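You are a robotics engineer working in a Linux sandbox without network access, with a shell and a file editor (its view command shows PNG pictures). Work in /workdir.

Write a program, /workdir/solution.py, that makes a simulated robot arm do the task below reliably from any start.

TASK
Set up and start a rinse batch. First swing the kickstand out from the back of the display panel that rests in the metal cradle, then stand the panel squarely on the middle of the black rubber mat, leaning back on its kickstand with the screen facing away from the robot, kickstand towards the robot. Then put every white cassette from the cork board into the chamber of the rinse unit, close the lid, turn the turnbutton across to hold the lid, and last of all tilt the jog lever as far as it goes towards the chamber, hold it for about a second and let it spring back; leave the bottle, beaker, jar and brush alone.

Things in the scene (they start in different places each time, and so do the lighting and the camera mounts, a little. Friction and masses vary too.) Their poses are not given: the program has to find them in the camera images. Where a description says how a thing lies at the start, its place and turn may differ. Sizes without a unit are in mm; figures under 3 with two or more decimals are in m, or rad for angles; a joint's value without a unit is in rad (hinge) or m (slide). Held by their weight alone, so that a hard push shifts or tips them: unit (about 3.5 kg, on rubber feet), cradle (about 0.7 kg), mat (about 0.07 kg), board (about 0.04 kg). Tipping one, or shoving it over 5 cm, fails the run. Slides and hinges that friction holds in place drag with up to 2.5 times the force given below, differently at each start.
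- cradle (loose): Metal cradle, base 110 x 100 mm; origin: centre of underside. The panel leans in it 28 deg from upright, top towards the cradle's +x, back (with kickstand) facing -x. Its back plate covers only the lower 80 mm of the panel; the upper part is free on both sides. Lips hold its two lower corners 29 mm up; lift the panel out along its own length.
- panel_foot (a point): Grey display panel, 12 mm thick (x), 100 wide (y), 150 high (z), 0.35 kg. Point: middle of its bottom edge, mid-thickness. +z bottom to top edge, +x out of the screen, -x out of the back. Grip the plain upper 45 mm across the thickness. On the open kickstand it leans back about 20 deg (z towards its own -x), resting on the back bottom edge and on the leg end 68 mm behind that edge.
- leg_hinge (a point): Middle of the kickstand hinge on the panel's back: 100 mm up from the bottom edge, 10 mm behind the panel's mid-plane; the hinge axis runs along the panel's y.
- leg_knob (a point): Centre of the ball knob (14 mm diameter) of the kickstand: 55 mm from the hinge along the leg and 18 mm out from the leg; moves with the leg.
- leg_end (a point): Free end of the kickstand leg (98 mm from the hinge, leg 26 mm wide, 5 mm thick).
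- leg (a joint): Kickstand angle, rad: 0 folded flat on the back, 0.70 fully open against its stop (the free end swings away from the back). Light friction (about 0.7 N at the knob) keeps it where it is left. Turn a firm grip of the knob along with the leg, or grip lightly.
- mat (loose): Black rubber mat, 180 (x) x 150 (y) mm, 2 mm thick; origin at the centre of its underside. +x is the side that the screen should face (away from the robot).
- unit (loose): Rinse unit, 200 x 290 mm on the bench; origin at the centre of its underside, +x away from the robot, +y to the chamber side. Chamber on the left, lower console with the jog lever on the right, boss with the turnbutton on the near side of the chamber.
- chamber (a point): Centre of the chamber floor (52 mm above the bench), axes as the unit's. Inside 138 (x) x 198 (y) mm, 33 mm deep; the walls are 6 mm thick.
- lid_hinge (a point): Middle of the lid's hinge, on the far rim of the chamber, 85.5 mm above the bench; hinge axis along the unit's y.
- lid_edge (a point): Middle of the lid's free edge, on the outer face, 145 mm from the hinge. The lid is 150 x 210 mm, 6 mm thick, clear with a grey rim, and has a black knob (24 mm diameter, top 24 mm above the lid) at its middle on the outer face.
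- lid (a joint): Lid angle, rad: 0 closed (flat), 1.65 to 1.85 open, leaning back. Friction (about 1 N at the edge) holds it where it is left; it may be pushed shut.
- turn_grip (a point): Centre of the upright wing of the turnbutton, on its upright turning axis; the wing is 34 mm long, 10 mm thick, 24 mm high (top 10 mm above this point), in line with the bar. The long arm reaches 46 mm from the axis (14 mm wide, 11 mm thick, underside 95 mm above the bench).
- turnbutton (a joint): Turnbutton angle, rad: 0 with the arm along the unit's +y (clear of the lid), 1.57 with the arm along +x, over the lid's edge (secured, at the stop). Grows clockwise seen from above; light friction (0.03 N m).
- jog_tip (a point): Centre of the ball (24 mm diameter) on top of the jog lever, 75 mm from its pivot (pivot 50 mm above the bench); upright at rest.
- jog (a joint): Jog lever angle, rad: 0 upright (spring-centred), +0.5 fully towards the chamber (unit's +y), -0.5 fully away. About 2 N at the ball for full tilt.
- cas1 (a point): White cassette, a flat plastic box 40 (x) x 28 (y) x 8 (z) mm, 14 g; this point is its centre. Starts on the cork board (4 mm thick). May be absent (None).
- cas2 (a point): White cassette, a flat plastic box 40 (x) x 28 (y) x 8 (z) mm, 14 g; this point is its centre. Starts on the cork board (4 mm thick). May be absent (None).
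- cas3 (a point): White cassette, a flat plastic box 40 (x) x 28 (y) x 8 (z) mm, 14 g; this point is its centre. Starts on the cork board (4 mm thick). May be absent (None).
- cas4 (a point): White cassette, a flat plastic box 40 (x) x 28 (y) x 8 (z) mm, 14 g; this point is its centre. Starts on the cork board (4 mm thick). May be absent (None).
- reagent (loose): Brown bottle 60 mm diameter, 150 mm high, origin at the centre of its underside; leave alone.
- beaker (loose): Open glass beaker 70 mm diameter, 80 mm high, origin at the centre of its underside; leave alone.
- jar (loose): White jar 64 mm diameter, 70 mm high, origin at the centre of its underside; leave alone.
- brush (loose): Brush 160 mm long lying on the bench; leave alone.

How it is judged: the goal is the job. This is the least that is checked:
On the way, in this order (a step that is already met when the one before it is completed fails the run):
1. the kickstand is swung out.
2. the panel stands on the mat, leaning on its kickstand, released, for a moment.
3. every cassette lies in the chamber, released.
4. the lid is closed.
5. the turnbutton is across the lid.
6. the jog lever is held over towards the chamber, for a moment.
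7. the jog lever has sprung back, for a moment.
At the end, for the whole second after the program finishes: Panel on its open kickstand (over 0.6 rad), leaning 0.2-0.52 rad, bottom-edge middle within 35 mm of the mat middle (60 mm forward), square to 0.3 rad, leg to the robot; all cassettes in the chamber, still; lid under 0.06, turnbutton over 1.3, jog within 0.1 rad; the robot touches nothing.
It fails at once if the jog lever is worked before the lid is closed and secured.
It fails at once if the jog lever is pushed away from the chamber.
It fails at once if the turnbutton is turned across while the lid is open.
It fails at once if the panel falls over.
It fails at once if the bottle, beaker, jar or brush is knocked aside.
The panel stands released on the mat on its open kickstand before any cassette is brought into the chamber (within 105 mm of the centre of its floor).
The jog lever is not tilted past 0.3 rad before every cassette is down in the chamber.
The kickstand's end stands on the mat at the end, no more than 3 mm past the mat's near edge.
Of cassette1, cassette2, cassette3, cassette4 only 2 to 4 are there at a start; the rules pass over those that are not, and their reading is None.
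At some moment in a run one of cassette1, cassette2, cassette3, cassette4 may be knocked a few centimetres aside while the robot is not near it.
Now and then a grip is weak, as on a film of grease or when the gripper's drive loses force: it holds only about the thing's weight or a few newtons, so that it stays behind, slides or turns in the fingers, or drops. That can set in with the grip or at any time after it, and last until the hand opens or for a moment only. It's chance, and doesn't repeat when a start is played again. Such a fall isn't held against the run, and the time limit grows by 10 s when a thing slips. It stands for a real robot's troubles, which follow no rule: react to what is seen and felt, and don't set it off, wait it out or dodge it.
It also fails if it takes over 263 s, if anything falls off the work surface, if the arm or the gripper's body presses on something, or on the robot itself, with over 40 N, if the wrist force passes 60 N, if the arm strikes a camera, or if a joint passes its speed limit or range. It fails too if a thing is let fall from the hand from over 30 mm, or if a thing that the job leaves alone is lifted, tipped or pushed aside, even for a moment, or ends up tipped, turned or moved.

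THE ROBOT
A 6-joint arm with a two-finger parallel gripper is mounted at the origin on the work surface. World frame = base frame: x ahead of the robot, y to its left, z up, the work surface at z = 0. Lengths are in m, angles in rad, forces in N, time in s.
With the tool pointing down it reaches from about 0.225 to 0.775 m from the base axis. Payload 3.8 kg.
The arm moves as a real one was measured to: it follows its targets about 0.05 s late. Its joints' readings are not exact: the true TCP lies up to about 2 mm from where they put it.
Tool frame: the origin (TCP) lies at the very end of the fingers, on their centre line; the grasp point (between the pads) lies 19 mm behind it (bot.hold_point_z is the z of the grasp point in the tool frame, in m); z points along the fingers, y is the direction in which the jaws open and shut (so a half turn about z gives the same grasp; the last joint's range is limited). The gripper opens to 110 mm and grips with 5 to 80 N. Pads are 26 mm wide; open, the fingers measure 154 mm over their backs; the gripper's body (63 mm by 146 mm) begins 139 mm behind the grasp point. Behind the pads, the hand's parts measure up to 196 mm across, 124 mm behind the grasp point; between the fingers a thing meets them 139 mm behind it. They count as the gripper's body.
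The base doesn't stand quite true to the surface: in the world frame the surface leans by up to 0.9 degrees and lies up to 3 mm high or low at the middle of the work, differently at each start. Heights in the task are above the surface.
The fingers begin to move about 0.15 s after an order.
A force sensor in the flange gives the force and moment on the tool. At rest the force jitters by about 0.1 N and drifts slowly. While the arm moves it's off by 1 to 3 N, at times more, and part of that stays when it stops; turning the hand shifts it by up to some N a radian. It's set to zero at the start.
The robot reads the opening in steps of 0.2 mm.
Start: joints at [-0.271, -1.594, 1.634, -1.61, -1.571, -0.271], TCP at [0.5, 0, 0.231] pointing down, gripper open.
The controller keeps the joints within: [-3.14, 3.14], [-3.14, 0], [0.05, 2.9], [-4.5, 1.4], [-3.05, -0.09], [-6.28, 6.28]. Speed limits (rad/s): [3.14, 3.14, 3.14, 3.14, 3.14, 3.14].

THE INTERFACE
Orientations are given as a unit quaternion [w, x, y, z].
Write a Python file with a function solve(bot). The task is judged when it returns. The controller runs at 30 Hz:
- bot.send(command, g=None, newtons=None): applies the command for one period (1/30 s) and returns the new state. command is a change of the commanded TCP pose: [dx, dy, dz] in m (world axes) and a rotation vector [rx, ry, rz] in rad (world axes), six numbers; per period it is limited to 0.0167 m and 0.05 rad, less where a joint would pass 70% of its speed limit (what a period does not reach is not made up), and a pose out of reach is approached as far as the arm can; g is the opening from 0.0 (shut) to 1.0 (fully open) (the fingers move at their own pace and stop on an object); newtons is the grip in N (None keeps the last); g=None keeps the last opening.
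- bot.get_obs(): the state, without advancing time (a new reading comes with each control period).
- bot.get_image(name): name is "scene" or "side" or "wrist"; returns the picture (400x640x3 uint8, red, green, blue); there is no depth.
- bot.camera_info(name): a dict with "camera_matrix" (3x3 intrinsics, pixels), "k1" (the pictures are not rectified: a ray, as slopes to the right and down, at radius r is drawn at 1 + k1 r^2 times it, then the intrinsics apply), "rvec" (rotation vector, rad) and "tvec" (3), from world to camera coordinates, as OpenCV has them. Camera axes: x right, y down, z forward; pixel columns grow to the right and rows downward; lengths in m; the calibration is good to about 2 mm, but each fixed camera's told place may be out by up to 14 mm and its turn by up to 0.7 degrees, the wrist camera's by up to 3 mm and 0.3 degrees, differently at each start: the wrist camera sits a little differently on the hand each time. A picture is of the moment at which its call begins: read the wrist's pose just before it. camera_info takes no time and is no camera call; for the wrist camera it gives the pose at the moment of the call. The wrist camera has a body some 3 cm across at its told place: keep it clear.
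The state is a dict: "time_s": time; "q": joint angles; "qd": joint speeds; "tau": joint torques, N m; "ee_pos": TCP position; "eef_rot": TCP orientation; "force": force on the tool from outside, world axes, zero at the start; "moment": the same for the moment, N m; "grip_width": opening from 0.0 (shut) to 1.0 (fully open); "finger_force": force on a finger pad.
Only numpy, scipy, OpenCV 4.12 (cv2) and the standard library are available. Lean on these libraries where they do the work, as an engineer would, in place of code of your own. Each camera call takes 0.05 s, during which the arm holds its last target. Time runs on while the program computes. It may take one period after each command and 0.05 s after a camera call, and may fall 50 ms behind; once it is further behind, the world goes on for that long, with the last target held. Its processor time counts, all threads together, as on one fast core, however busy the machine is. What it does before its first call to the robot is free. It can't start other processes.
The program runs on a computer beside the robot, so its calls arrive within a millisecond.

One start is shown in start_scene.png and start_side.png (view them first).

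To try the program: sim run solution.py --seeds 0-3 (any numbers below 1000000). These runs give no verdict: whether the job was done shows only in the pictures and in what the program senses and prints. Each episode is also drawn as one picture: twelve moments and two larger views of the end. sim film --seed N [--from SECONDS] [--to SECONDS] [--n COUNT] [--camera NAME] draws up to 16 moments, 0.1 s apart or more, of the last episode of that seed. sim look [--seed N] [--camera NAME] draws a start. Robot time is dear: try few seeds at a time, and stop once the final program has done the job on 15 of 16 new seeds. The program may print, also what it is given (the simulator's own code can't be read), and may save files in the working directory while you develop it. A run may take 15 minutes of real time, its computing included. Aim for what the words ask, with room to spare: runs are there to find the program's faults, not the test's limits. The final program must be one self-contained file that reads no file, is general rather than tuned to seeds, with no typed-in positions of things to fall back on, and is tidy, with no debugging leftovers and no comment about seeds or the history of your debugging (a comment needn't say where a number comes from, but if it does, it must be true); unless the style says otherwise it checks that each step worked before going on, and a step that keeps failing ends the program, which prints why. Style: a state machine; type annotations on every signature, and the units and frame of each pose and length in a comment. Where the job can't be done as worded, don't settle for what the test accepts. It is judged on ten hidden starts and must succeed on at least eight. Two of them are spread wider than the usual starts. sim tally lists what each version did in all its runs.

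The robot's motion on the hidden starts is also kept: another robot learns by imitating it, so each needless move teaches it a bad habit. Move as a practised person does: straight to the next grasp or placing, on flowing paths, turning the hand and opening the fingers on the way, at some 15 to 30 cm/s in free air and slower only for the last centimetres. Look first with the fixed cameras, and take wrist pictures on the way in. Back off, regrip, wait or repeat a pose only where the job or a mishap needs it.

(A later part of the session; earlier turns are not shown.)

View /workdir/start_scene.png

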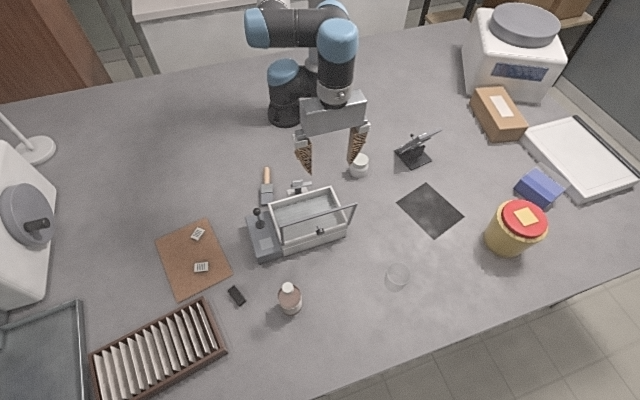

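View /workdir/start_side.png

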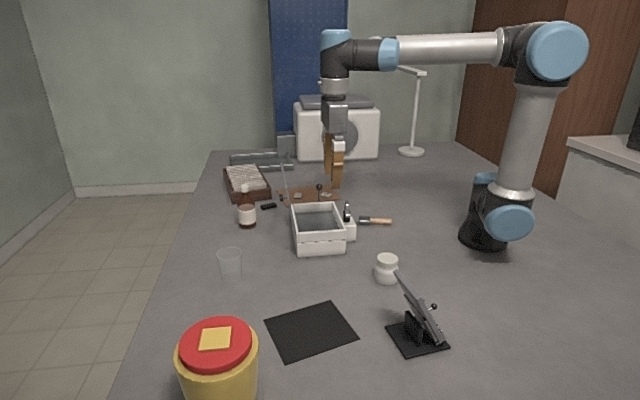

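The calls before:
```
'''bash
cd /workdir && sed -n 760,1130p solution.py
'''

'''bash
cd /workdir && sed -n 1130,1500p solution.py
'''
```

```text
def clearance(poses: Array, points: Array, solids: Sequence[Frame]) -> float:
    """Least distance (m) from tool-frame points, over all the poses, to solids in the world."""
    cloud = (points @ rotations(poses).transpose(0, 2, 1) + poses[:, None, :3]).reshape(-1, 3)
    gaps = [np.maximum(np.abs(apply(np.linalg.inv(s), cloud)) - 1, 0) * np.linalg.norm(s[:3, :3], axis=0)
            for s in solids]
    return float(np.linalg.norm(gaps, axis=2).min())


@dataclass
class Way:
    """A waypoint, and how to travel to it."""
    pose: Pose
    speed: float = FAST  # m/s
    rounding: float = 0.06  # m before the waypoint at which the path may bend towards the next
    opening: float | None = None  # m; ordered on setting out for this waypoint


def path_length(change: Array) -> Array:
    """Length (m) of pose changes, with turning counted in."""
    return np.linalg.norm(change * ([1.0] * 3 + [TURN_RADIUS] * 3), axis=-1)


def rounded_path(start: Pose, ways: Sequence[Way]) -> tuple[Array, Array]:
    """Closely spaced poses through the waypoints, and the waypoint each one is heading for."""
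    corners = np.array([start, *(way.pose for way in ways)])
    lengths = np.maximum(path_length(np.diff(corners, axis=0)), 1e-6)
    room = lengths * np.array([0.95 if i in (0, len(ways) - 1) else 0.5 for i in range(len(ways))])
    poses, legs = [start[None]], [0]

    def add(a: Pose, control: Pose, b: Pose, first_leg: int, second_leg: int) -> None:
        length = path_length(control - a) + path_length(b - control)
        if length > 1e-5:
            u = np.linspace(0, 1, int(length / 0.002) + 3)[1:, None]
            poses.append((1 - u) ** 2 * a + 2 * u * (1 - u) * control + u ** 2 * b)
            legs.extend(np.where(u[:, 0] <= 0.5, first_leg, second_leg))

    here = start
    for i, way in enumerate(ways):
        cut = min(way.rounding, room[i], room[i + 1]) if i + 1 < len(ways) else 0.0
        bend_start = way.pose + (corners[i] - way.pose) * cut / lengths[i]
        add(here, (here + bend_start) / 2, bend_start, i, i)
        here = way.pose + (corners[i + 2] - way.pose) * cut / lengths[i + 1] if cut else way.pose
        add(bend_start, way.pose, here, i, i + 1)
    return np.vstack(poses), np.array(legs)


def path_speeds(poses: Array, limits: Array, first: float, last: float) -> Array:
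    """Speeds (m/s) from `first` to `last` within `limits`, the joint rate and the acceleration."""
    along = np.concatenate([[0], np.cumsum(path_length(np.diff(poses, axis=0)))])
    heading = np.gradient(poses, along, axis=0)
    bend = path_length(np.gradient(heading, along, axis=0))
    base, shoulder, elbow = np.gradient(arm_joints(poses), along, axis=0).T
    rate = np.abs([base, shoulder, elbow, shoulder + elbow, base - heading[:, 3]]).max(axis=0)
    squared = np.minimum(np.minimum(limits, JOINT_RATE / (rate + 1e-6)) ** 2, 1.5 * ACCELERATION / (bend + 1e-6))
    squared[0], squared[-1] = first ** 2, last ** 2
    gain = 2 * ACCELERATION * along
    squared = np.minimum.accumulate(squared - gain) + gain
    squared = np.minimum.accumulate((squared + gain)[::-1])[::-1] - gain
    return np.sqrt(np.maximum(squared, 1e-6))


class Arm:
    """Flowing motion, the gripper and the cameras."""

    def __init__(self, bot: Any) -> None:
        self.bot = bot
        self.obs: dict[str, Any] = bot.get_obs()
        self.pose: Pose = self.measured_pose()  # as commanded
        self.speed = 0.0  # m/s along the path
        self.opening, self.grip = MAX_OPENING, 20.0  # as commanded; m, N
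        self.forces: list[Array] = [np.zeros(3)]  # the latest readings; N, world

    def measured_pose(self) -> Pose:
        return pose_of(tool_frame(self.obs))

    def width(self) -> float:
        """The jaws' measured opening, m."""
        return float(self.obs["grip_width"]) * MAX_OPENING

    def force(self) -> Array:
        """The force on the tool; N, world."""
        return self.forces[-1]

    def step(self, pose: Pose) -> None:
        """Command a pose for one period."""
        turn = Rotation.from_matrix(rotations(pose) @ rotations(self.pose).T).as_rotvec()
        self.obs = self.bot.send(np.concatenate([pose[:3] - self.pose[:3], turn]),
                                 g=self.opening / MAX_OPENING, newtons=self.grip)
        self.pose = pose
        self.forces = [*self.forces[-3:], np.asarray(self.obs["force"])]

    def wait(self, seconds: float) -> None:
        self.speed = 0.0
        for _ in range(round(seconds / PERIOD)):
            self.step(self.pose)

    def glide(self, ways: Sequence[Way], end_speed: float = 0.0,
              until: Callable[[], bool] | None = None) -> bool:
        """Travel through the waypoints, leaving at `end_speed` (m/s); True if `until` cut it short."""
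        poses, legs = rounded_path(self.pose, ways)
        if len(poses) < 3:
            return False
        speeds = path_speeds(poses, np.array([way.speed for way in ways])[legs], self.speed, end_speed)
        spans = 2 * path_length(np.diff(poses, axis=0)) / (speeds[1:] + speeds[:-1])
        times = np.concatenate([[0], np.cumsum(spans)])

        def advance(time: float) -> None:
            reached = ways[:legs[np.searchsorted(times, min(time, times[-1]))] + 1]
            self.opening = next((w.opening for w in reached[::-1] if w.opening is not None), self.opening)
            self.step(np.array([np.interp(time, times, column) for column in poses.T]))
            self.speed = float(np.interp(time, times, speeds))

        limit = max(FORCE_LIMIT, np.linalg.norm(self.force()) + 5)
        for now in np.linspace(0, times[-1], int(np.ceil(times[-1] / PERIOD)) + 1)[1:]:
            advance(now)
            if np.linalg.norm(self.force()) > limit:
                self.yield_to_contact()
                self.glide([Way(poses[max(0, int(np.searchsorted(times, now)) - 20)], NEAR)])
                raise StepFailed("the hand ran into something")
            if until and until():
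                braking = np.linspace(1, 0, int(self.speed / NEAR) * 2, endpoint=False)[1:]
                for later in now + PERIOD * np.cumsum(braking):
                    advance(later)
                self.speed = 0.0
                return True
        return False

    def yield_to_contact(self, relief: Vec = (0, 0, 0)) -> None:
        """Take back the commanded pose's lead: stop where the hand is, plus `relief` (m, world)."""
        self.speed = 0.0
        self.step(shifted(self.measured_pose(), relief))

    def feel(self, ways: Sequence[Way], direction: Vec, threshold: float) -> bool:
        """Travel until the force along `direction` (world) rises by `threshold` (N); True if it did."""
        readings = [float(force @ direction) for force in self.forces]

        def touched() -> bool:
            readings.append(float(self.force() @ direction))
            rise = np.array(readings[-2:]) - np.median(readings)
            return rise.min() > threshold or rise[-1] > 2 * threshold

        return self.glide(ways, until=touched)

    def grip_is_weak(self) -> bool:
        return self.obs["finger_force"] < 0.75 * self.grip

    def close(self, newtons: float) -> float:
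        """Close the jaws until they stop; returns the opening, m."""
        self.opening, self.grip = 0.0, newtons
        self.wait(0.2)
        widths = [self.width()]
        while len(widths) < 45 and (len(widths) < 4 or widths[-3] - widths[-1] > 0.0003):
            self.wait(PERIOD)
            widths.append(self.width())
        return widths[-1]

    def release(self, opening: float) -> None:
        """Order an opening (m) and wait until the pads have let go."""
        clear = min(opening - 0.001, self.width() + 0.004)
        self.opening = opening
        for _ in range(30):
            self.wait(PERIOD)
            if self.width() > clear:
                return
        raise StepFailed("the jaws did not open")

    def look(self, camera: str) -> View:
        obs, info = self.bot.get_obs(), self.bot.camera_info(camera)
        return make_view(camera, info, self.bot.get_image(camera), obs)


# ---------------------------------------------------------------- the job

UP = np.array([0.0, 0.0, 1.0])
KNOB_TILTS = (0.42, 0.25, 0.08)  # rad that the hand may lean back from the panel to take the knob
PANEL_LIFT = 0.05  # m along the panel, which frees it from the lips
CARRY_HEIGHT = 0.115  # m of the panel's foot above the bench, over the cradle's back plate
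FOOT_ON_MAT = 0.02  # m ahead of the mat's middle, so that panel and kickstand straddle it
STANDING = standing(STANDING_LEAN)  # the standing panel's frame in its thing frame
TRAVEL_HEIGHT = 0.165  # m of the TCP above the bench, over the jog lever and the turnbutton
SLOTS = np.array([(0.01, 0.04), (-0.038, 0.04), (0.01, -0.04), (-0.038, -0.04)])  # for cassettes; m, unit frame
MAX_TRIES = 4


@dataclass
class Grip:
    """A way of holding the panel."""
    tool: Frame  # in the panel's frame
    width: float  # m between the pads
    opening: float  # m, for coming and going
    cost: float  # how awkward it is


def panel_grips() -> list[Grip]:
    """Grips on the panel's upper part, plainest first.

    Across the thickness the hand has to lean away from the base with the panel. Slanting it
    sideways gains some reach; for a far cradle only a grip across the width is in reach.
    """
    grips = []
    for slant, side in product((0, -0.26, 0.26, -0.52, 0.52, -0.75, 0.75), (-1, 1)):
        depth = PAD_MIDDLE * np.cos(slant) + PAD_HALF_WIDTH * abs(np.sin(slant))
        hand = frame_of(np.array([0, 0, -PAD_MIDDLE, side * np.pi / 2, 0, 0]))
        grips.append(Grip(frame((0, 0, 0.109 + depth), (slant, 0, 0)) @ hand, PANEL_THICKNESS, 0.044, abs(slant)))
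    for pitch in (0.15, 0.25, 0.35, 0.45, 0.55, 0.65):
        hand = frame_of(np.array([0, 0, -PAD_MIDDLE, 0, 0, 0]))
        grips.append(Grip(frame((0, 0, 0.12), (0, -pitch, 0)) @ hand, PANEL_WIDTH, MAX_OPENING, 0.7 + pitch))
    return grips


class Job:
    """A method for each state; it returns the next state or raises StepFailed."""

    def __init__(self, bot: Any) -> None:
        self.arm = Arm(bot)
        self.scene = Scene()
        self.exit: list[Way] = []  # the way clear of the thing last handled; the next move starts with it
        self.rest: Frame = SEAT  # the panel's frame in its thing frame: in the cradle, or standing
        self.leg_angle = 0.0  # rad
        self.grip = panel_grips()[0]
        self.held_width = 0.0  # m, the jaws' reading on the thing they hold
        self.total = 0  # cassettes at the start
        self.decoys: list[Cassette] = []  # what looked like a cassette, off the board, at the start
        self.waiting: list[Cassette] = []
        self.loaded: list[Array] = []  # x, y of the cassettes in the chamber; m, unit frame
        self.turn_angle = 0.15  # rad, the turnbutton's; closing jaws take up what this is out by

    # ---- getting about

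    def go(self, ways: Sequence[Way], end_speed: float = 0.0) -> None:
        ways, self.exit = [*self.exit, *ways], []
        self.arm.glide(ways, end_speed)

    def next_start(self) -> Pose:
        """Where the hand will be once it is clear of the thing last handled."""
        return self.exit[-1].pose if self.exit else self.arm.pose

    def in_unit(self, point: Vec) -> Array:
        """A point (m) taken from the world into the unit's frame."""
        return apply(np.linalg.inv(self.scene.place("unit")), point)

    def obstacles(self) -> list[Frame]:
        """The unit's solids, in the world."""
        return (UNIT + UNIT_FITTINGS).moved(self.scene.place("unit")).solids

    def past_unit(self, goal: Pose) -> list[Way]:
        """Waypoints, if any are needed on the way to `goal`, in front of the lid and over the lever."""
        start = self.next_start()
        a, b = self.in_unit(start[:3]), self.in_unit(goal[:3])
        left = np.clip(max(a[1], b[1]) - 0.005, 0.14, 0.17)
        gates = [(left, -0.005), (JOG_PIVOT[1], 0.012)]  # y of each side, and the greatest x there; m
        ways = []
        for y, greatest_x in gates if a[1] > b[1] else gates[::-1]:
            if (a[1] - y) * (b[1] - y) < 0:
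                share = (y - a[1]) / (b[1] - a[1])
                x, _, z = a + share * (b - a)
                if x > greatest_x or z < TRAVEL_HEIGHT:
                    point = apply(self.scene.place("unit"), (min(x, greatest_x), y, max(z, TRAVEL_HEIGHT)))
                    ways.append(Way(np.concatenate([point, start[3:] + share * (goal[3:] - start[3:])])))
        return ways

    def survey(self) -> State:
        views = [self.arm.look(camera) for camera in CAMERAS]
        scene = self.scene = locate_all(views)
        self.sight_leg(views, "cradle", np.arange(0, 0.13, 0.02))
        scene.shapes["cradle"] = CRADLE_SOLIDS
        scene.put("panel", panel_shape(self.leg_angle).moved(SEAT), scene.state[SLOT["cradle"]])
        self.decoys, to_board = [], np.linalg.inv(scene.place("board"))
        seen = self.cassettes_about(views[1], FROM_AFAR)
        self.decoys = [c for c in seen if c.score < 0.82
                       or (np.abs(apply(to_board, (*c.place[:2], 0))[:2]) > BOARD_HALF).any()]
        self.total = len(seen) - len(self.decoys)
        if not self.total:
            raise StepFailed("no cassette was seen on the board")
        return State.SWING_KICKSTAND

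    # ---- kickstand and panel

    def panel(self) -> Frame:
        """The resting panel's frame in the world."""
        return self.scene.place("panel") @ self.rest

    def sight_panel(self, views: Sequence[View]) -> None:
        self.scene.shapes["panel"] = panel_shape(self.leg_angle).moved(self.rest)
        self.scene.loosen("panel", 0.003)
        self.scene.fit(views, ["panel"], shift=5)

    def sight_leg(self, views: Sequence[View], name: str, angles: Array) -> None:
        """Measure the kickstand's angle (one of `angles`, rad) on the thing that bears the panel."""
        self.leg_angle = joint_angle(self.scene, views, name, lambda a: LEG.moved(SEAT @ leg_frame(a)), angles)

    def knob_pose(self, leg_angle: float, tilt: float) -> Pose:
        """The fingertips round the knob and clear of the leg, for a leg angle and a hand's tilt (rad)."""
        knob = apply(SEAT @ leg_frame(leg_angle), KNOB) - (0.006 - 0.01 * tilt, 0, 0)
        return backed_off(pose_in(self.scene.place("panel"), knob, pitch=-tilt), -0.006)

    def knob_room(self, tilt: float) -> float:
        """Room (m) between the unit and a hand that works the knob at this tilt (rad)."""
        poses = [backed_off(self.knob_pose(a, tilt), d) for a in (0.0, LEG_OPEN) for d in (0.0, 0.05, 0.13)]
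        return clearance(np.array(poses), hand_points(0.04), self.obstacles())

    def swing_kickstand(self) -> State:
        arm = self.arm
        tilt = max(KNOB_TILTS, key=lambda t: min(self.knob_room(t), 0.025))
        knob = self.knob_pose(self.leg_angle, tilt)
        above = backed_off(knob, 0.13)
        arm.opening = 0.036
        lead_in = [*self.past_unit(above), Way(above)] if np.linalg.norm(arm.pose[:3] - knob[:3]) > 0.1 else []
        self.go([*lead_in, Way(backed_off(knob, 0.055))], NEAR)
        self.sight_panel([arm.look("wrist")])
        knob = self.knob_pose(self.leg_angle, tilt)
        arm.glide([Way(backed_off(knob, 0.025), 0.12), Way(knob, NEAR)])
        self.held_width = arm.close(8.0)  # lightly, so that the ball can turn between the pads
        arc = [Way(self.knob_pose(a, tilt), 0.06) for a in np.linspace(self.leg_angle, LEG_OPEN + 0.03, 7)[1:]]
        followed = 0.007 < self.held_width < 0.018 and not arm.glide(arc, until=self.slipping)
        arm.release(0.04)
        if not followed:
            arm.glide([Way(backed_off(arm.pose, 0.06))])
            self.sight_leg([arm.look(camera) for camera in CAMERAS], "panel", np.arange(0, LEG_OPEN + 0.01, 0.035))
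            raise StepFailed(f"the knob was not held; the kickstand is {self.leg_angle:.2f} rad open")
        self.leg_angle = LEG_OPEN
        self.exit = [Way(backed_off(arm.pose, 0.04), 0.2, 0.025)]
        return State.TAKE_PANEL

    def on_panel(self, grip: Grip, rise: float) -> Pose:
        """The hand in its grip on the resting panel, moved `rise` (m) along the panel."""
        return pose_of(self.panel() @ frame((0, 0, rise)) @ grip.tool)

    def stand(self) -> Frame:
        """The panel's frame in the world as it is set down: foot first, the kickstand just after."""
        return self.scene.place("mat") @ frame((FOOT_ON_MAT, 0, 0)) @ standing(STANDING_LEAN - 0.015)

    def panel_approach(self, grip: Grip) -> list[Way]:
        """To just over the panel's top edge, going above that edge if the hand is not there yet."""
        start, over = self.next_start(), self.on_panel(grip, 0.055)
        if path_length(over - start) < 0.02:
            return [Way(over, 0.15, opening=grip.opening)]
        above = apply(self.panel(), (0, 0, PANEL_HEIGHT)) + self.scene.place("panel")[:3, :3] @ (-0.045, 0, 0.066)
        return [Way(np.concatenate([above, 0.35 * start[3:] + 0.65 * over[3:]]), opening=grip.opening),
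                Way(over)]

    def panel_route(self, grip: Grip) -> list[Way]:
        """From just out of the cradle's lips to just over the mat."""
        lean = 0.2 if self.rest is SEAT else -STANDING_LEAN
        risen = self.scene.place("panel") @ frame((-0.015, 0, CARRY_HEIGHT), (0, lean, 0))
        frames = [risen, *(frame(UP * height) @ self.stand() for height in (CARRY_HEIGHT - MAT_TOP, 0.05))]
        return [Way(pose_of(panel @ grip.tool), 0.22, 0.045) for panel in frames]

    def choose_grip(self) -> Grip:
        """The plainest grip whose whole path is in reach and clear of the unit."""
        obstacles, best_cost, best = self.obstacles(), np.inf, None
        for grip in panel_grips():
            if grip.cost > best_cost:
                break
            poses = np.array([*(way.pose for way in self.panel_approach(grip) + self.panel_route(grip)),
                              pose_of(self.stand() @ grip.tool)])
            poses = np.vstack([poses, (poses[1:] + poses[:-1]) / 2, self.on_panel(grip, 0.0)])
            elbow = arm_joints(poses)[:, 2]
            strain = max(0.0, STRAIGHTEST_ELBOW - elbow.min(), elbow.max() - TIGHTEST_ELBOW)
            cost = grip.cost + 0.1 * abs(poses[-1, 3] - self.arm.pose[3]) + 0.05 * abs(poses[-1, 3]) + 10 * strain
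            if strain < 0.2 and cost < best_cost:
                cost += 100 * max(0.0, 0.018 - clearance(poses, hand_points(grip.opening), obstacles))
                if cost < best_cost:
                    best_cost, best = cost, grip
        if best is None:
            raise StepFailed("the panel is out of reach")
        return best

    def slipping(self) -> bool:
        """The fingers give a little at their tips, so the reading falls as a thing slides out."""
        return self.arm.grip_is_weak() or abs(self.arm.width() - self.held_width) > 0.0007
```

```text
        return self.arm.grip_is_weak() or abs(self.arm.width() - self.held_width) > 0.0007

    def dropped(self) -> bool:
        return self.arm.width() < 0.4 * self.held_width

    def take_panel(self) -> State:
        arm = self.arm
        grip = self.grip = self.choose_grip()
        self.go(self.panel_approach(grip), 0.05)
        self.sight_panel([arm.look("wrist")])
        arm.glide([Way(self.on_panel(grip, rise), 0.1) for rise in (0.04, 0.0)])
        self.held_width = arm.close(60.0)
        if abs(self.held_width - grip.width) < 0.005:
            if not arm.glide([Way(self.on_panel(grip, PANEL_LIFT), 0.1)], NEAR, until=self.slipping):
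                return State.STAND_PANEL
            if not self.dropped() and arm.feel([Way(self.on_panel(grip, 0.0), 0.03)], self.panel()[:3, 2], 4.0):
                arm.yield_to_contact()
        arm.release(grip.opening)
        self.exit = [Way(self.on_panel(grip, 0.054), 0.15)]
        raise StepFailed("the panel was not held firmly")

    def regauge_grip(self) -> None:
        """Measure how far the panel has slid out and turned about the jaws' axis."""
        views = [self.arm.look("scene"), self.arm.look("side")]
        hand = np.linalg.solve(self.scene.place("mat"), views[0].tool)
        self.scene.shapes.pop("panel", None)
        pads, shape = frame((0, 0, -PAD_MIDDLE)), panel_shape(LEG_OPEN)
        tools = [frame((0, 0, slide)) @ self.grip.tool @ pads @ frame(rotvec=(0, turn, 0)) @ np.linalg.inv(pads)
                 for slide in np.arange(0, 0.037, 0.004) for turn in np.linspace(-0.42, 0.42, 15)]
        self.grip.tool = max(tools, key=lambda tool: self.scene.support(
            views, "mat", shape.moved(hand @ np.linalg.inv(tool))))

    def stand_panel(self) -> State:
        arm, scene = self.arm, self.scene
        slipped = False

        def lost() -> bool:
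            nonlocal slipped
            slipped = slipped or self.slipping()
            return self.dropped()

        fell = arm.glide(self.panel_route(self.grip), 0.12, until=lost)
        if not fell:
            ways, slow_from = [], 0.006
            if slipped:
                self.regauge_grip()
                ways, slow_from = [Way(shifted(pose_of(self.stand() @ self.grip.tool), UP * 0.03), NEAR)], 0.015
            down = pose_of(self.stand() @ self.grip.tool)
            ways += [Way(shifted(down, UP * slow_from), NEAR, 0.002), Way(shifted(down, UP * -0.012), CREEP)]
            if arm.feel(ways, UP, 2.5):
                arm.yield_to_contact()
        if fell or self.dropped():
            raise StepFailed("the panel slipped out of the hand", State.FIND_PANEL)
        arm.release(self.grip.opening)
        arm.glide([Way(shifted(arm.pose, self.stand()[:3, 2] * 0.055), 0.15)], NEAR)
        self.rest = STANDING
        foot = apply(scene.place("mat"), (FOOT_ON_MAT, 0, 0))
        scene.put("panel", panel_shape(LEG_OPEN).moved(STANDING), (*foot[:2], scene.yaw("mat")))
        views = [arm.look("wrist"), arm.look("scene")]
        scene.fit(views, ["panel"], shift=4)
        if scene.support(views, "panel") < 0.35 or not self.panel_in_place():
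            raise StepFailed("the panel does not stand where it was put", State.FIND_PANEL)
        self.exit = [Way(shifted(arm.pose, self.stand()[:3, 2] * 0.04), rounding=0.04)]
        return self.after_counting(views[1])

    def panel_in_place(self) -> bool:
        x, y, _, _ = np.linalg.solve(self.scene.place("mat"), self.scene.place("panel")[:, 3])
        askew = abs(self.scene.yaw("panel") - self.scene.yaw("mat"))
        return self.rest is STANDING and np.hypot(x - FOOT_ON_MAT, y) < 0.015 and askew < 0.12

    def find_panel(self) -> State:
        """After a mishap: look for the panel standing on the bench, or back in the cradle."""
        arm = self.arm
        arm.release(self.grip.opening)
        foot = frame_of(arm.pose) @ np.linalg.inv(self.grip.tool)
        arm.glide([Way(within_reach(np.array([*arm.pose[:2], max(arm.pose[2], 0.21), *arm.pose[3:]])))])
        views = [arm.look(camera) for camera in CAMERAS]
        self.scene.shapes.pop("panel", None)
        yaw = np.arctan2(-foot[0, 1], foot[1, 1])
        below = [(STANDING, np.array([foot[0, 3] + dx, foot[1, 3] + dy, yaw]))
                 for dx, dy in product(np.arange(-0.06, 0.07, 0.03), repeat=2)]
        trials = []
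        for rest, place in [(SEAT, self.scene.state[SLOT["cradle"]]), *below]:
            trial = self.scene.copy()
            trial.put("panel", panel_shape(LEG_OPEN).moved(rest), place)
            for shift in (8, 3):
                trial.loosen("panel", 0.02)
                trial.fit(views, ["panel"], shift, reaches=(4, 3, 2))
            trials.append((trial.support(views, "panel"), trial, rest))
        support, scene, rest = max(trials, key=lambda entry: entry[0])
        if support < 0.45:
            raise StepFailed("the panel stands neither on the bench nor in the cradle")
        self.scene, self.rest = scene, rest
        return self.after_counting(views[1]) if self.panel_in_place() else State.TAKE_PANEL

    # ---- cassettes

    def is_decoy(self, cassette: Cassette) -> bool:
        return any(np.linalg.norm(decoy.place[:2] - cassette.place[:2]) < 0.015
                   and cassette.score < min(decoy.score + 0.1, 0.9) for decoy in self.decoys)

    def cassettes_in(self, view: View, patterns: Sequence[Pattern], area: Frame, half: Vec) -> list[Cassette]:
        """Cassettes on the board or the bench, within `half` (m) of the area's origin."""
        scene, found = self.scene, []
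        to_board, obstacles = np.linalg.inv(scene.place("board")), self.obstacles()
        for cassette in detect_cassettes(scene, view, patterns, area, half, BOARD_TOP):
            top = apply(scene.on_bench(*cassette.place), UP * CASSETTE_HEIGHT)
            if (np.abs(apply(to_board, top)[:2]) > BOARD_HALF + 0.005).any():
                cassette.floor = 0.0
            if not self.is_decoy(cassette) and in_sight(top[None], scene.eye(view)[:3, 3], obstacles)[0]:
                found.append(cassette)
        return found

    def cassettes_about(self, view: View, patterns: Sequence[Pattern]) -> list[Cassette]:
        """Cassettes anywhere on the bench round the board and the unit."""
        middle = (2 * self.scene.place("board")[:2, 3] + self.scene.place("unit")[:2, 3]) / 3
        return self.cassettes_in(view, patterns, self.scene.on_bench(*middle), (0.22, 0.29))

    def after_counting(self, view: View) -> State:
        """What comes next, going by the scene camera's view of the board."""
        seen = self.cassettes_in(view, FROM_AFAR, self.scene.place("board"), BOARD_HALF + 0.06)
        strays = [c for c in self.waiting if c.floor != BOARD_TOP]
        self.waiting = [c for c in distinct(seen + strays) if c.score > 0.85 or len(self.loaded) < self.total]
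        if self.waiting:
            return State.TAKE_CASSETTE
        return State.CLOSE_LID if len(self.loaded) >= self.total else State.FIND_CASSETTES

    def cassette_grip(self, cassette: Cassette, others: Sequence[Cassette], yaw_now: float) -> tuple[Pose, float]:
        """The grip with room for the fingers and the least turning, and the width (m) it spans."""
        obstacles, bench, options = self.obstacles(), self.scene.on_bench(*cassette.place), []
        neighbours = [self.scene.on_bench(*other.place) @ cassette_shape(other.floor).solids[0] for other in others]
        for aside in (0.0, -0.008, 0.008):  # m that the pads sit off the cassette's middle
            for quarter in range(4):
                turned = bench @ frame(rotvec=(0, 0, quarter * np.pi / 2))
                pose = within_reach(pose_in(turned, (aside, 0, cassette.floor + 0.002)))
                width = 2 * CASSETTE_HALF[1 - quarter % 2]
                hand = backed_off(pose, 0.004)[None], hand_points(width + 0.018)
                room = min(clearance(*hand, obstacles + neighbours), 0.006)
                turning = abs(pose[3] - yaw_now) + abs(pose[3] - self.scene.yaw("unit"))
                if clearance(*hand, obstacles) > 0.002 and abs(pose[3]) < 2.4:
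                    cost = turning + 0.5 * (quarter % 2) + 100 * abs(aside) + 800 * (0.006 - room)
                    options.append((cost, room, pose, width))
            if options and min(options, key=lambda option: option[0])[1] > 0.005:
                break
        if not options:
            raise StepFailed("there is no room for the fingers round a cassette")
        return min(options, key=lambda option: option[0])[2:]

    def lifted(self, pose: Pose) -> Pose:
        """The pose raised straight up to where the way to the chamber turns off."""
        near_unit = clearance(pose[None], np.zeros((1, 3)), self.obstacles()) < 0.08
        height = TRAVEL_HEIGHT if near_unit else 0.14
        return within_reach(shifted(pose, UP * (height - self.in_unit(pose[:3])[2])))

    def take_cassette(self) -> State:
        arm, scene = self.arm, self.scene
        target = min(self.waiting, key=lambda c: (c.score < 0.85, np.linalg.norm(self.in_unit((*c.place[:2], 0)))))
        others = [c for c in self.waiting if c is not target]
        pose, width = self.cassette_grip(target, others, scene.yaw("unit"))
        above = self.lifted(pose)
        ways = [*self.past_unit(above), Way(above), Way(within_reach(shifted(pose, UP * 0.065)))]
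        ways[0].opening = width + 0.018
        self.go(ways, 0.1)

        view = arm.look("wrist")
        scene.loosen("board", 0.001)
        scene.fit([view], ["board"], reaches=(3, 2))
        area = scene.on_bench(*target.place[:2])
        seen = (detect_cassettes(scene, view, FROM_WRIST, area, (0.07, 0.07), target.floor)
                or detect_cassettes(scene, view, FROM_CLOSE, area, (0.03, 0.03), target.floor))
        seen = [c for c in seen if not self.is_decoy(c)]
        if not seen:
            if target.score < 0.85:
                self.decoys.append(target)
            raise StepFailed("the cassette is not where it was seen", State.FIND_CASSETTES)
        target = min(seen, key=lambda c: np.linalg.norm(c.place[:2] - target.place[:2]))
        scene.put("cassette", cassette_shape(target.floor), target.place)
        scene.fit([view], ["cassette"], reaches=(3, 2, 2))
        target.place = scene.state[SLOT["cassette"]].copy()
        pose, width = self.cassette_grip(target, [c for c in seen if c is not target], arm.pose[3])

        arm.glide([Way(backed_off(pose, 0.03), 0.15, opening=width + 0.018), Way(backed_off(pose, 0.012), 0.12)], 0.07)
        if arm.feel([Way(backed_off(pose, 0.002), 0.07, 0.001), Way(backed_off(pose, -0.008), 0.02)], UP, 2.5):
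            arm.yield_to_contact(UP * 0.0007)
        self.held_width = arm.close(20.0)
        if not 0.022 < self.held_width < 0.043 or arm.grip_is_weak():
            arm.release(width + 0.018)
            raise StepFailed("the cassette was not held firmly", State.FIND_CASSETTES)
        self.waiting = others
        return State.LOAD_CASSETTE

    def free_slot(self) -> Array:
        """Where in the chamber there is room for a cassette and the fingers; x, y in m, unit frame."""
        def room(spot: Array) -> float:
            return min([1.0, *(np.abs((spot - other) / (0.046, 0.062)).max() for other in self.loaded)])
        spots = [*SLOTS, *np.array(list(product((-0.04, -0.015, 0.01), np.linspace(-0.05, 0.05, 5))))]
        return max(spots, key=room)

    def load_cassette(self) -> State:
        arm, scene = self.arm, self.scene
        slot = self.free_slot()
        down = pose_in(scene.place("unit"), (*slot, CHAMBER_FLOOR + 0.002))
        above = backed_off(down, TRAVEL_HEIGHT - CHAMBER_FLOOR - 0.01)
        self.exit = [Way(self.lifted(arm.pose))]
        ways = [*self.exit, *self.past_unit(above), Way(above), Way(backed_off(down, 0.016))]
        self.exit = []
        lost = arm.glide(ways, NEAR, until=self.dropped)
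        if not lost and arm.feel([Way(backed_off(down, 0.005), 0.07), Way(down, 0.03)], UP, 4.0):
            arm.yield_to_contact()
        if lost or self.dropped():
            raise StepFailed("the cassette slipped out of the hand", State.FIND_CASSETTES)
        arm.opening = self.held_width + 0.016
        arm.wait(PERIOD)
        scene.loosen("unit", 0.002)
        scene.fit([arm.look("wrist")], ["unit"], shift=5, reaches=(3, 2, 2))
        view = arm.look("scene")
        arm.release(arm.opening)
        self.loaded.append(slot)
        self.exit = [Way(above)]
        return self.after_counting(view)

    def find_cassettes(self) -> State:
        """After a mishap: look from where the hand is, then from over the chamber and the console."""
        arm, scene = self.arm, self.scene
        unit = scene.place("unit")
        _, y, z = self.in_unit(arm.pose[:3])
        beside_unit = y < CONSOLE_Y[0] - 0.07
        if not self.exit and z < (0.09 if beside_unit else TRAVEL_HEIGHT - 0.02):
            self.exit = [Way(shifted(arm.pose, UP * ((0.1 if beside_unit else TRAVEL_HEIGHT) - z)))]
        here = self.next_start()
        lookouts = [pose_in(unit, point) for point in ((-0.05, 0, 0.15), (-0.06, -0.22, 0.17), (-0.17, -0.08, 0.2))]
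        for lookout in [here] * int(beside_unit) + lookouts:
            self.go([*self.past_unit(lookout), Way(lookout, opening=0.09)])
            arm.opening = 0.09
            arm.wait(0.3)
            wrist, afar = arm.look("wrist"), arm.look("scene")
            if lookout is lookouts[0]:
                inside = detect_cassettes(scene, wrist, FROM_CLOSE, unit, CHAMBER_HALF - 0.01, CHAMBER_FLOOR)
                if len(inside) > len(self.loaded):
                    self.loaded = [self.in_unit((*c.place[:2], 0))[:2] for c in inside]
            console = unit @ frame((0, np.mean(CONSOLE_Y), 0))
            self.waiting = distinct([*self.cassettes_about(wrist, FROM_WRIST),
                                     *detect_cassettes(scene, wrist, FROM_CLOSE, console, (0.07, 0.035), CONSOLE_TOP),
                                     *self.cassettes_about(afar, FROM_AFAR)])
            if len(self.loaded) >= self.total:
                return self.after_counting(afar)
            if self.waiting and (len(self.loaded) + len(self.waiting) >= self.total or lookout is not here):
                return State.TAKE_CASSETTE
        raise StepFailed(f"{self.total - len(self.loaded)} of the cassettes cannot be seen")

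    # ---- lid, turnbutton and jog lever

    def lid_pose(self, angle: float) -> Pose:
        """The shut fingertips on the lid's outer face, near its free edge, at a lid angle (rad)."""
        tip = apply(frame(LID_HINGE, (0, angle, 0)), (-0.125, 0, LID_TOP - LID_HINGE[2]))
        return pose_in(self.scene.place("unit"), tip, np.pi / 2)

    def close_lid(self) -> State:
        arm, unit = self.arm, self.scene.place("unit")
        behind, closed = self.lid_pose(2.17), self.lid_pose(0.0)
        in_front = within_reach(pose_in(unit, (0.03, 0, 0.26), 1.1))
        self.go([*self.past_unit(in_front), Way(in_front, rounding=0.04, opening=0.0),
                 Way(within_reach(shifted(behind, UP * 0.072)), rounding=0.03), Way(within_reach(behind), 0.2, 0.012),
                 *(Way(self.lid_pose(a), 0.12 if a > 1.5 else 0.18) for a in np.linspace(1.95, 0.2, 12))], NEAR)
        touched = arm.feel([Way(self.lid_pose(0.04), NEAR), Way(shifted(closed, UP * -0.008), CREEP)], UP, 4.5)
        arm.yield_to_contact()
        self.exit = [Way(shifted(closed, UP * 0.06), rounding=0.025, opening=0.03)]
        if not touched or arm.pose[2] - closed[2] > 0.005:
            raise StepFailed("the lid did not come down on the rim")
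        return State.SECURE_LID

    def wing_pose(self, angle: float) -> Pose:
        """The hand on the turnbutton's wing at a turnbutton angle (rad)."""
        return pose_in(self.scene.place("unit"), WING_TOP - UP * 0.013, np.pi / 2 - angle)

    def secure_lid(self) -> State:
        arm = self.arm
        wing = self.wing_pose(self.turn_angle)
        self.go([Way(backed_off(wing, 0.042), rounding=0.025), Way(backed_off(wing, 0.02)), Way(wing, NEAR)])
        held = 0.005 < arm.close(12.0) < 0.03
        if held:
            arm.glide([Way(self.wing_pose(np.pi / 2 + 0.02))])
            # A wing that lags behind the hand prises the jaws apart.
            self.turn_angle = max(0.0, np.pi / 2 - max(0.0, arm.width() - WING_THICKNESS) / (2 * PAD_HALF_WIDTH))
            held = arm.width() > 0.005
        arm.release(0.044)
        self.exit = [Way(backed_off(arm.pose, 0.05), rounding=0.025)]
        if not held:
            self.scene.loosen("unit", 0.005)
            self.scene.fit([arm.look(camera) for camera in CAMERAS], ["unit"], shift=6)
            raise StepFailed("the turnbutton's wing was missed")
        if self.turn_angle < 1.48:
            raise StepFailed("the turnbutton did not follow the hand")
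        return State.JOG

    def jog_pose(self, angle: float) -> Pose:
        """The open hand astride the jog lever, its outer pad against the ball at a tilt (rad)."""
        return pose_in(self.scene.place("unit"), jog_ball(angle) + (0, 0.025 - JOG_RADIUS, -0.008))

    def jog(self) -> State:
        arm = self.arm
        across = self.scene.place("unit")[:3, 1]
        beside = shifted(self.jog_pose(0.0), -0.01 * across)
        self.go([Way(backed_off(beside, 0.045), rounding=0.03, opening=0.05), Way(beside, 0.12, 0.006),
                 *(Way(self.jog_pose(angle), NEAR) for angle in (0.0, 0.2, 0.38))], 0.04)
        stopped = arm.feel([Way(self.jog_pose(JOG_STOP - 0.04), 0.04), Way(self.jog_pose(JOG_STOP + 0.15), CREEP)],
                           -across, 2.5)
        short = float((self.jog_pose(JOG_STOP) - arm.pose)[:3] @ across)
        reached = stopped and short < 0.003
        if reached:
            arm.wait(1.0)
        arm.glide([*(Way(self.jog_pose(angle), 0.1) for angle in (0.3, 0.1)), Way(beside, 0.1, 0.006),
                   Way(backed_off(beside, 0.05))])
        if not reached:
            raise StepFailed("the jog lever did not reach its stop")
        tilt = joint_angle(self.scene, [arm.look("wrist")], "unit", lambda a: ball(jog_ball(a), JOG_RADIUS),
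                           np.linspace(-JOG_STOP, JOG_STOP, 21))
        if abs(tilt) > 0.12:
            raise StepFailed("the jog lever did not spring back")
        return State.DONE


def solve(bot: Any) -> None:
    """Run the states in turn; one that fails MAX_TRIES times (for each cassette) ends the job."""
    job = Job(bot)
    steps = {State.SURVEY: job.survey, State.SWING_KICKSTAND: job.swing_kickstand,
             State.TAKE_PANEL: job.take_panel, State.STAND_PANEL: job.stand_panel,
             State.FIND_PANEL: job.find_panel, State.TAKE_CASSETTE: job.take_cassette,
             State.LOAD_CASSETTE: job.load_cassette, State.FIND_CASSETTES: job.find_cassettes,
             State.CLOSE_LID: job.close_lid, State.SECURE_LID: job.secure_lid, State.JOG: job.jog}
    state, failures = State.SURVEY, Counter()
    while state is not State.DONE:
        try:
            state = steps[state]()
        except StepFailed as failure:
            attempt = state, len(job.loaded)
            failures[attempt] += 1
            print(f"{state.name}: {failure}")
            if failures[attempt] >= MAX_TRIES:
                print(f"Stopping: {state.name} failed {MAX_TRIES} times, last because {failure}.")
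                return
            state = failure.resume or state
    print("The rinse batch is started.")
```

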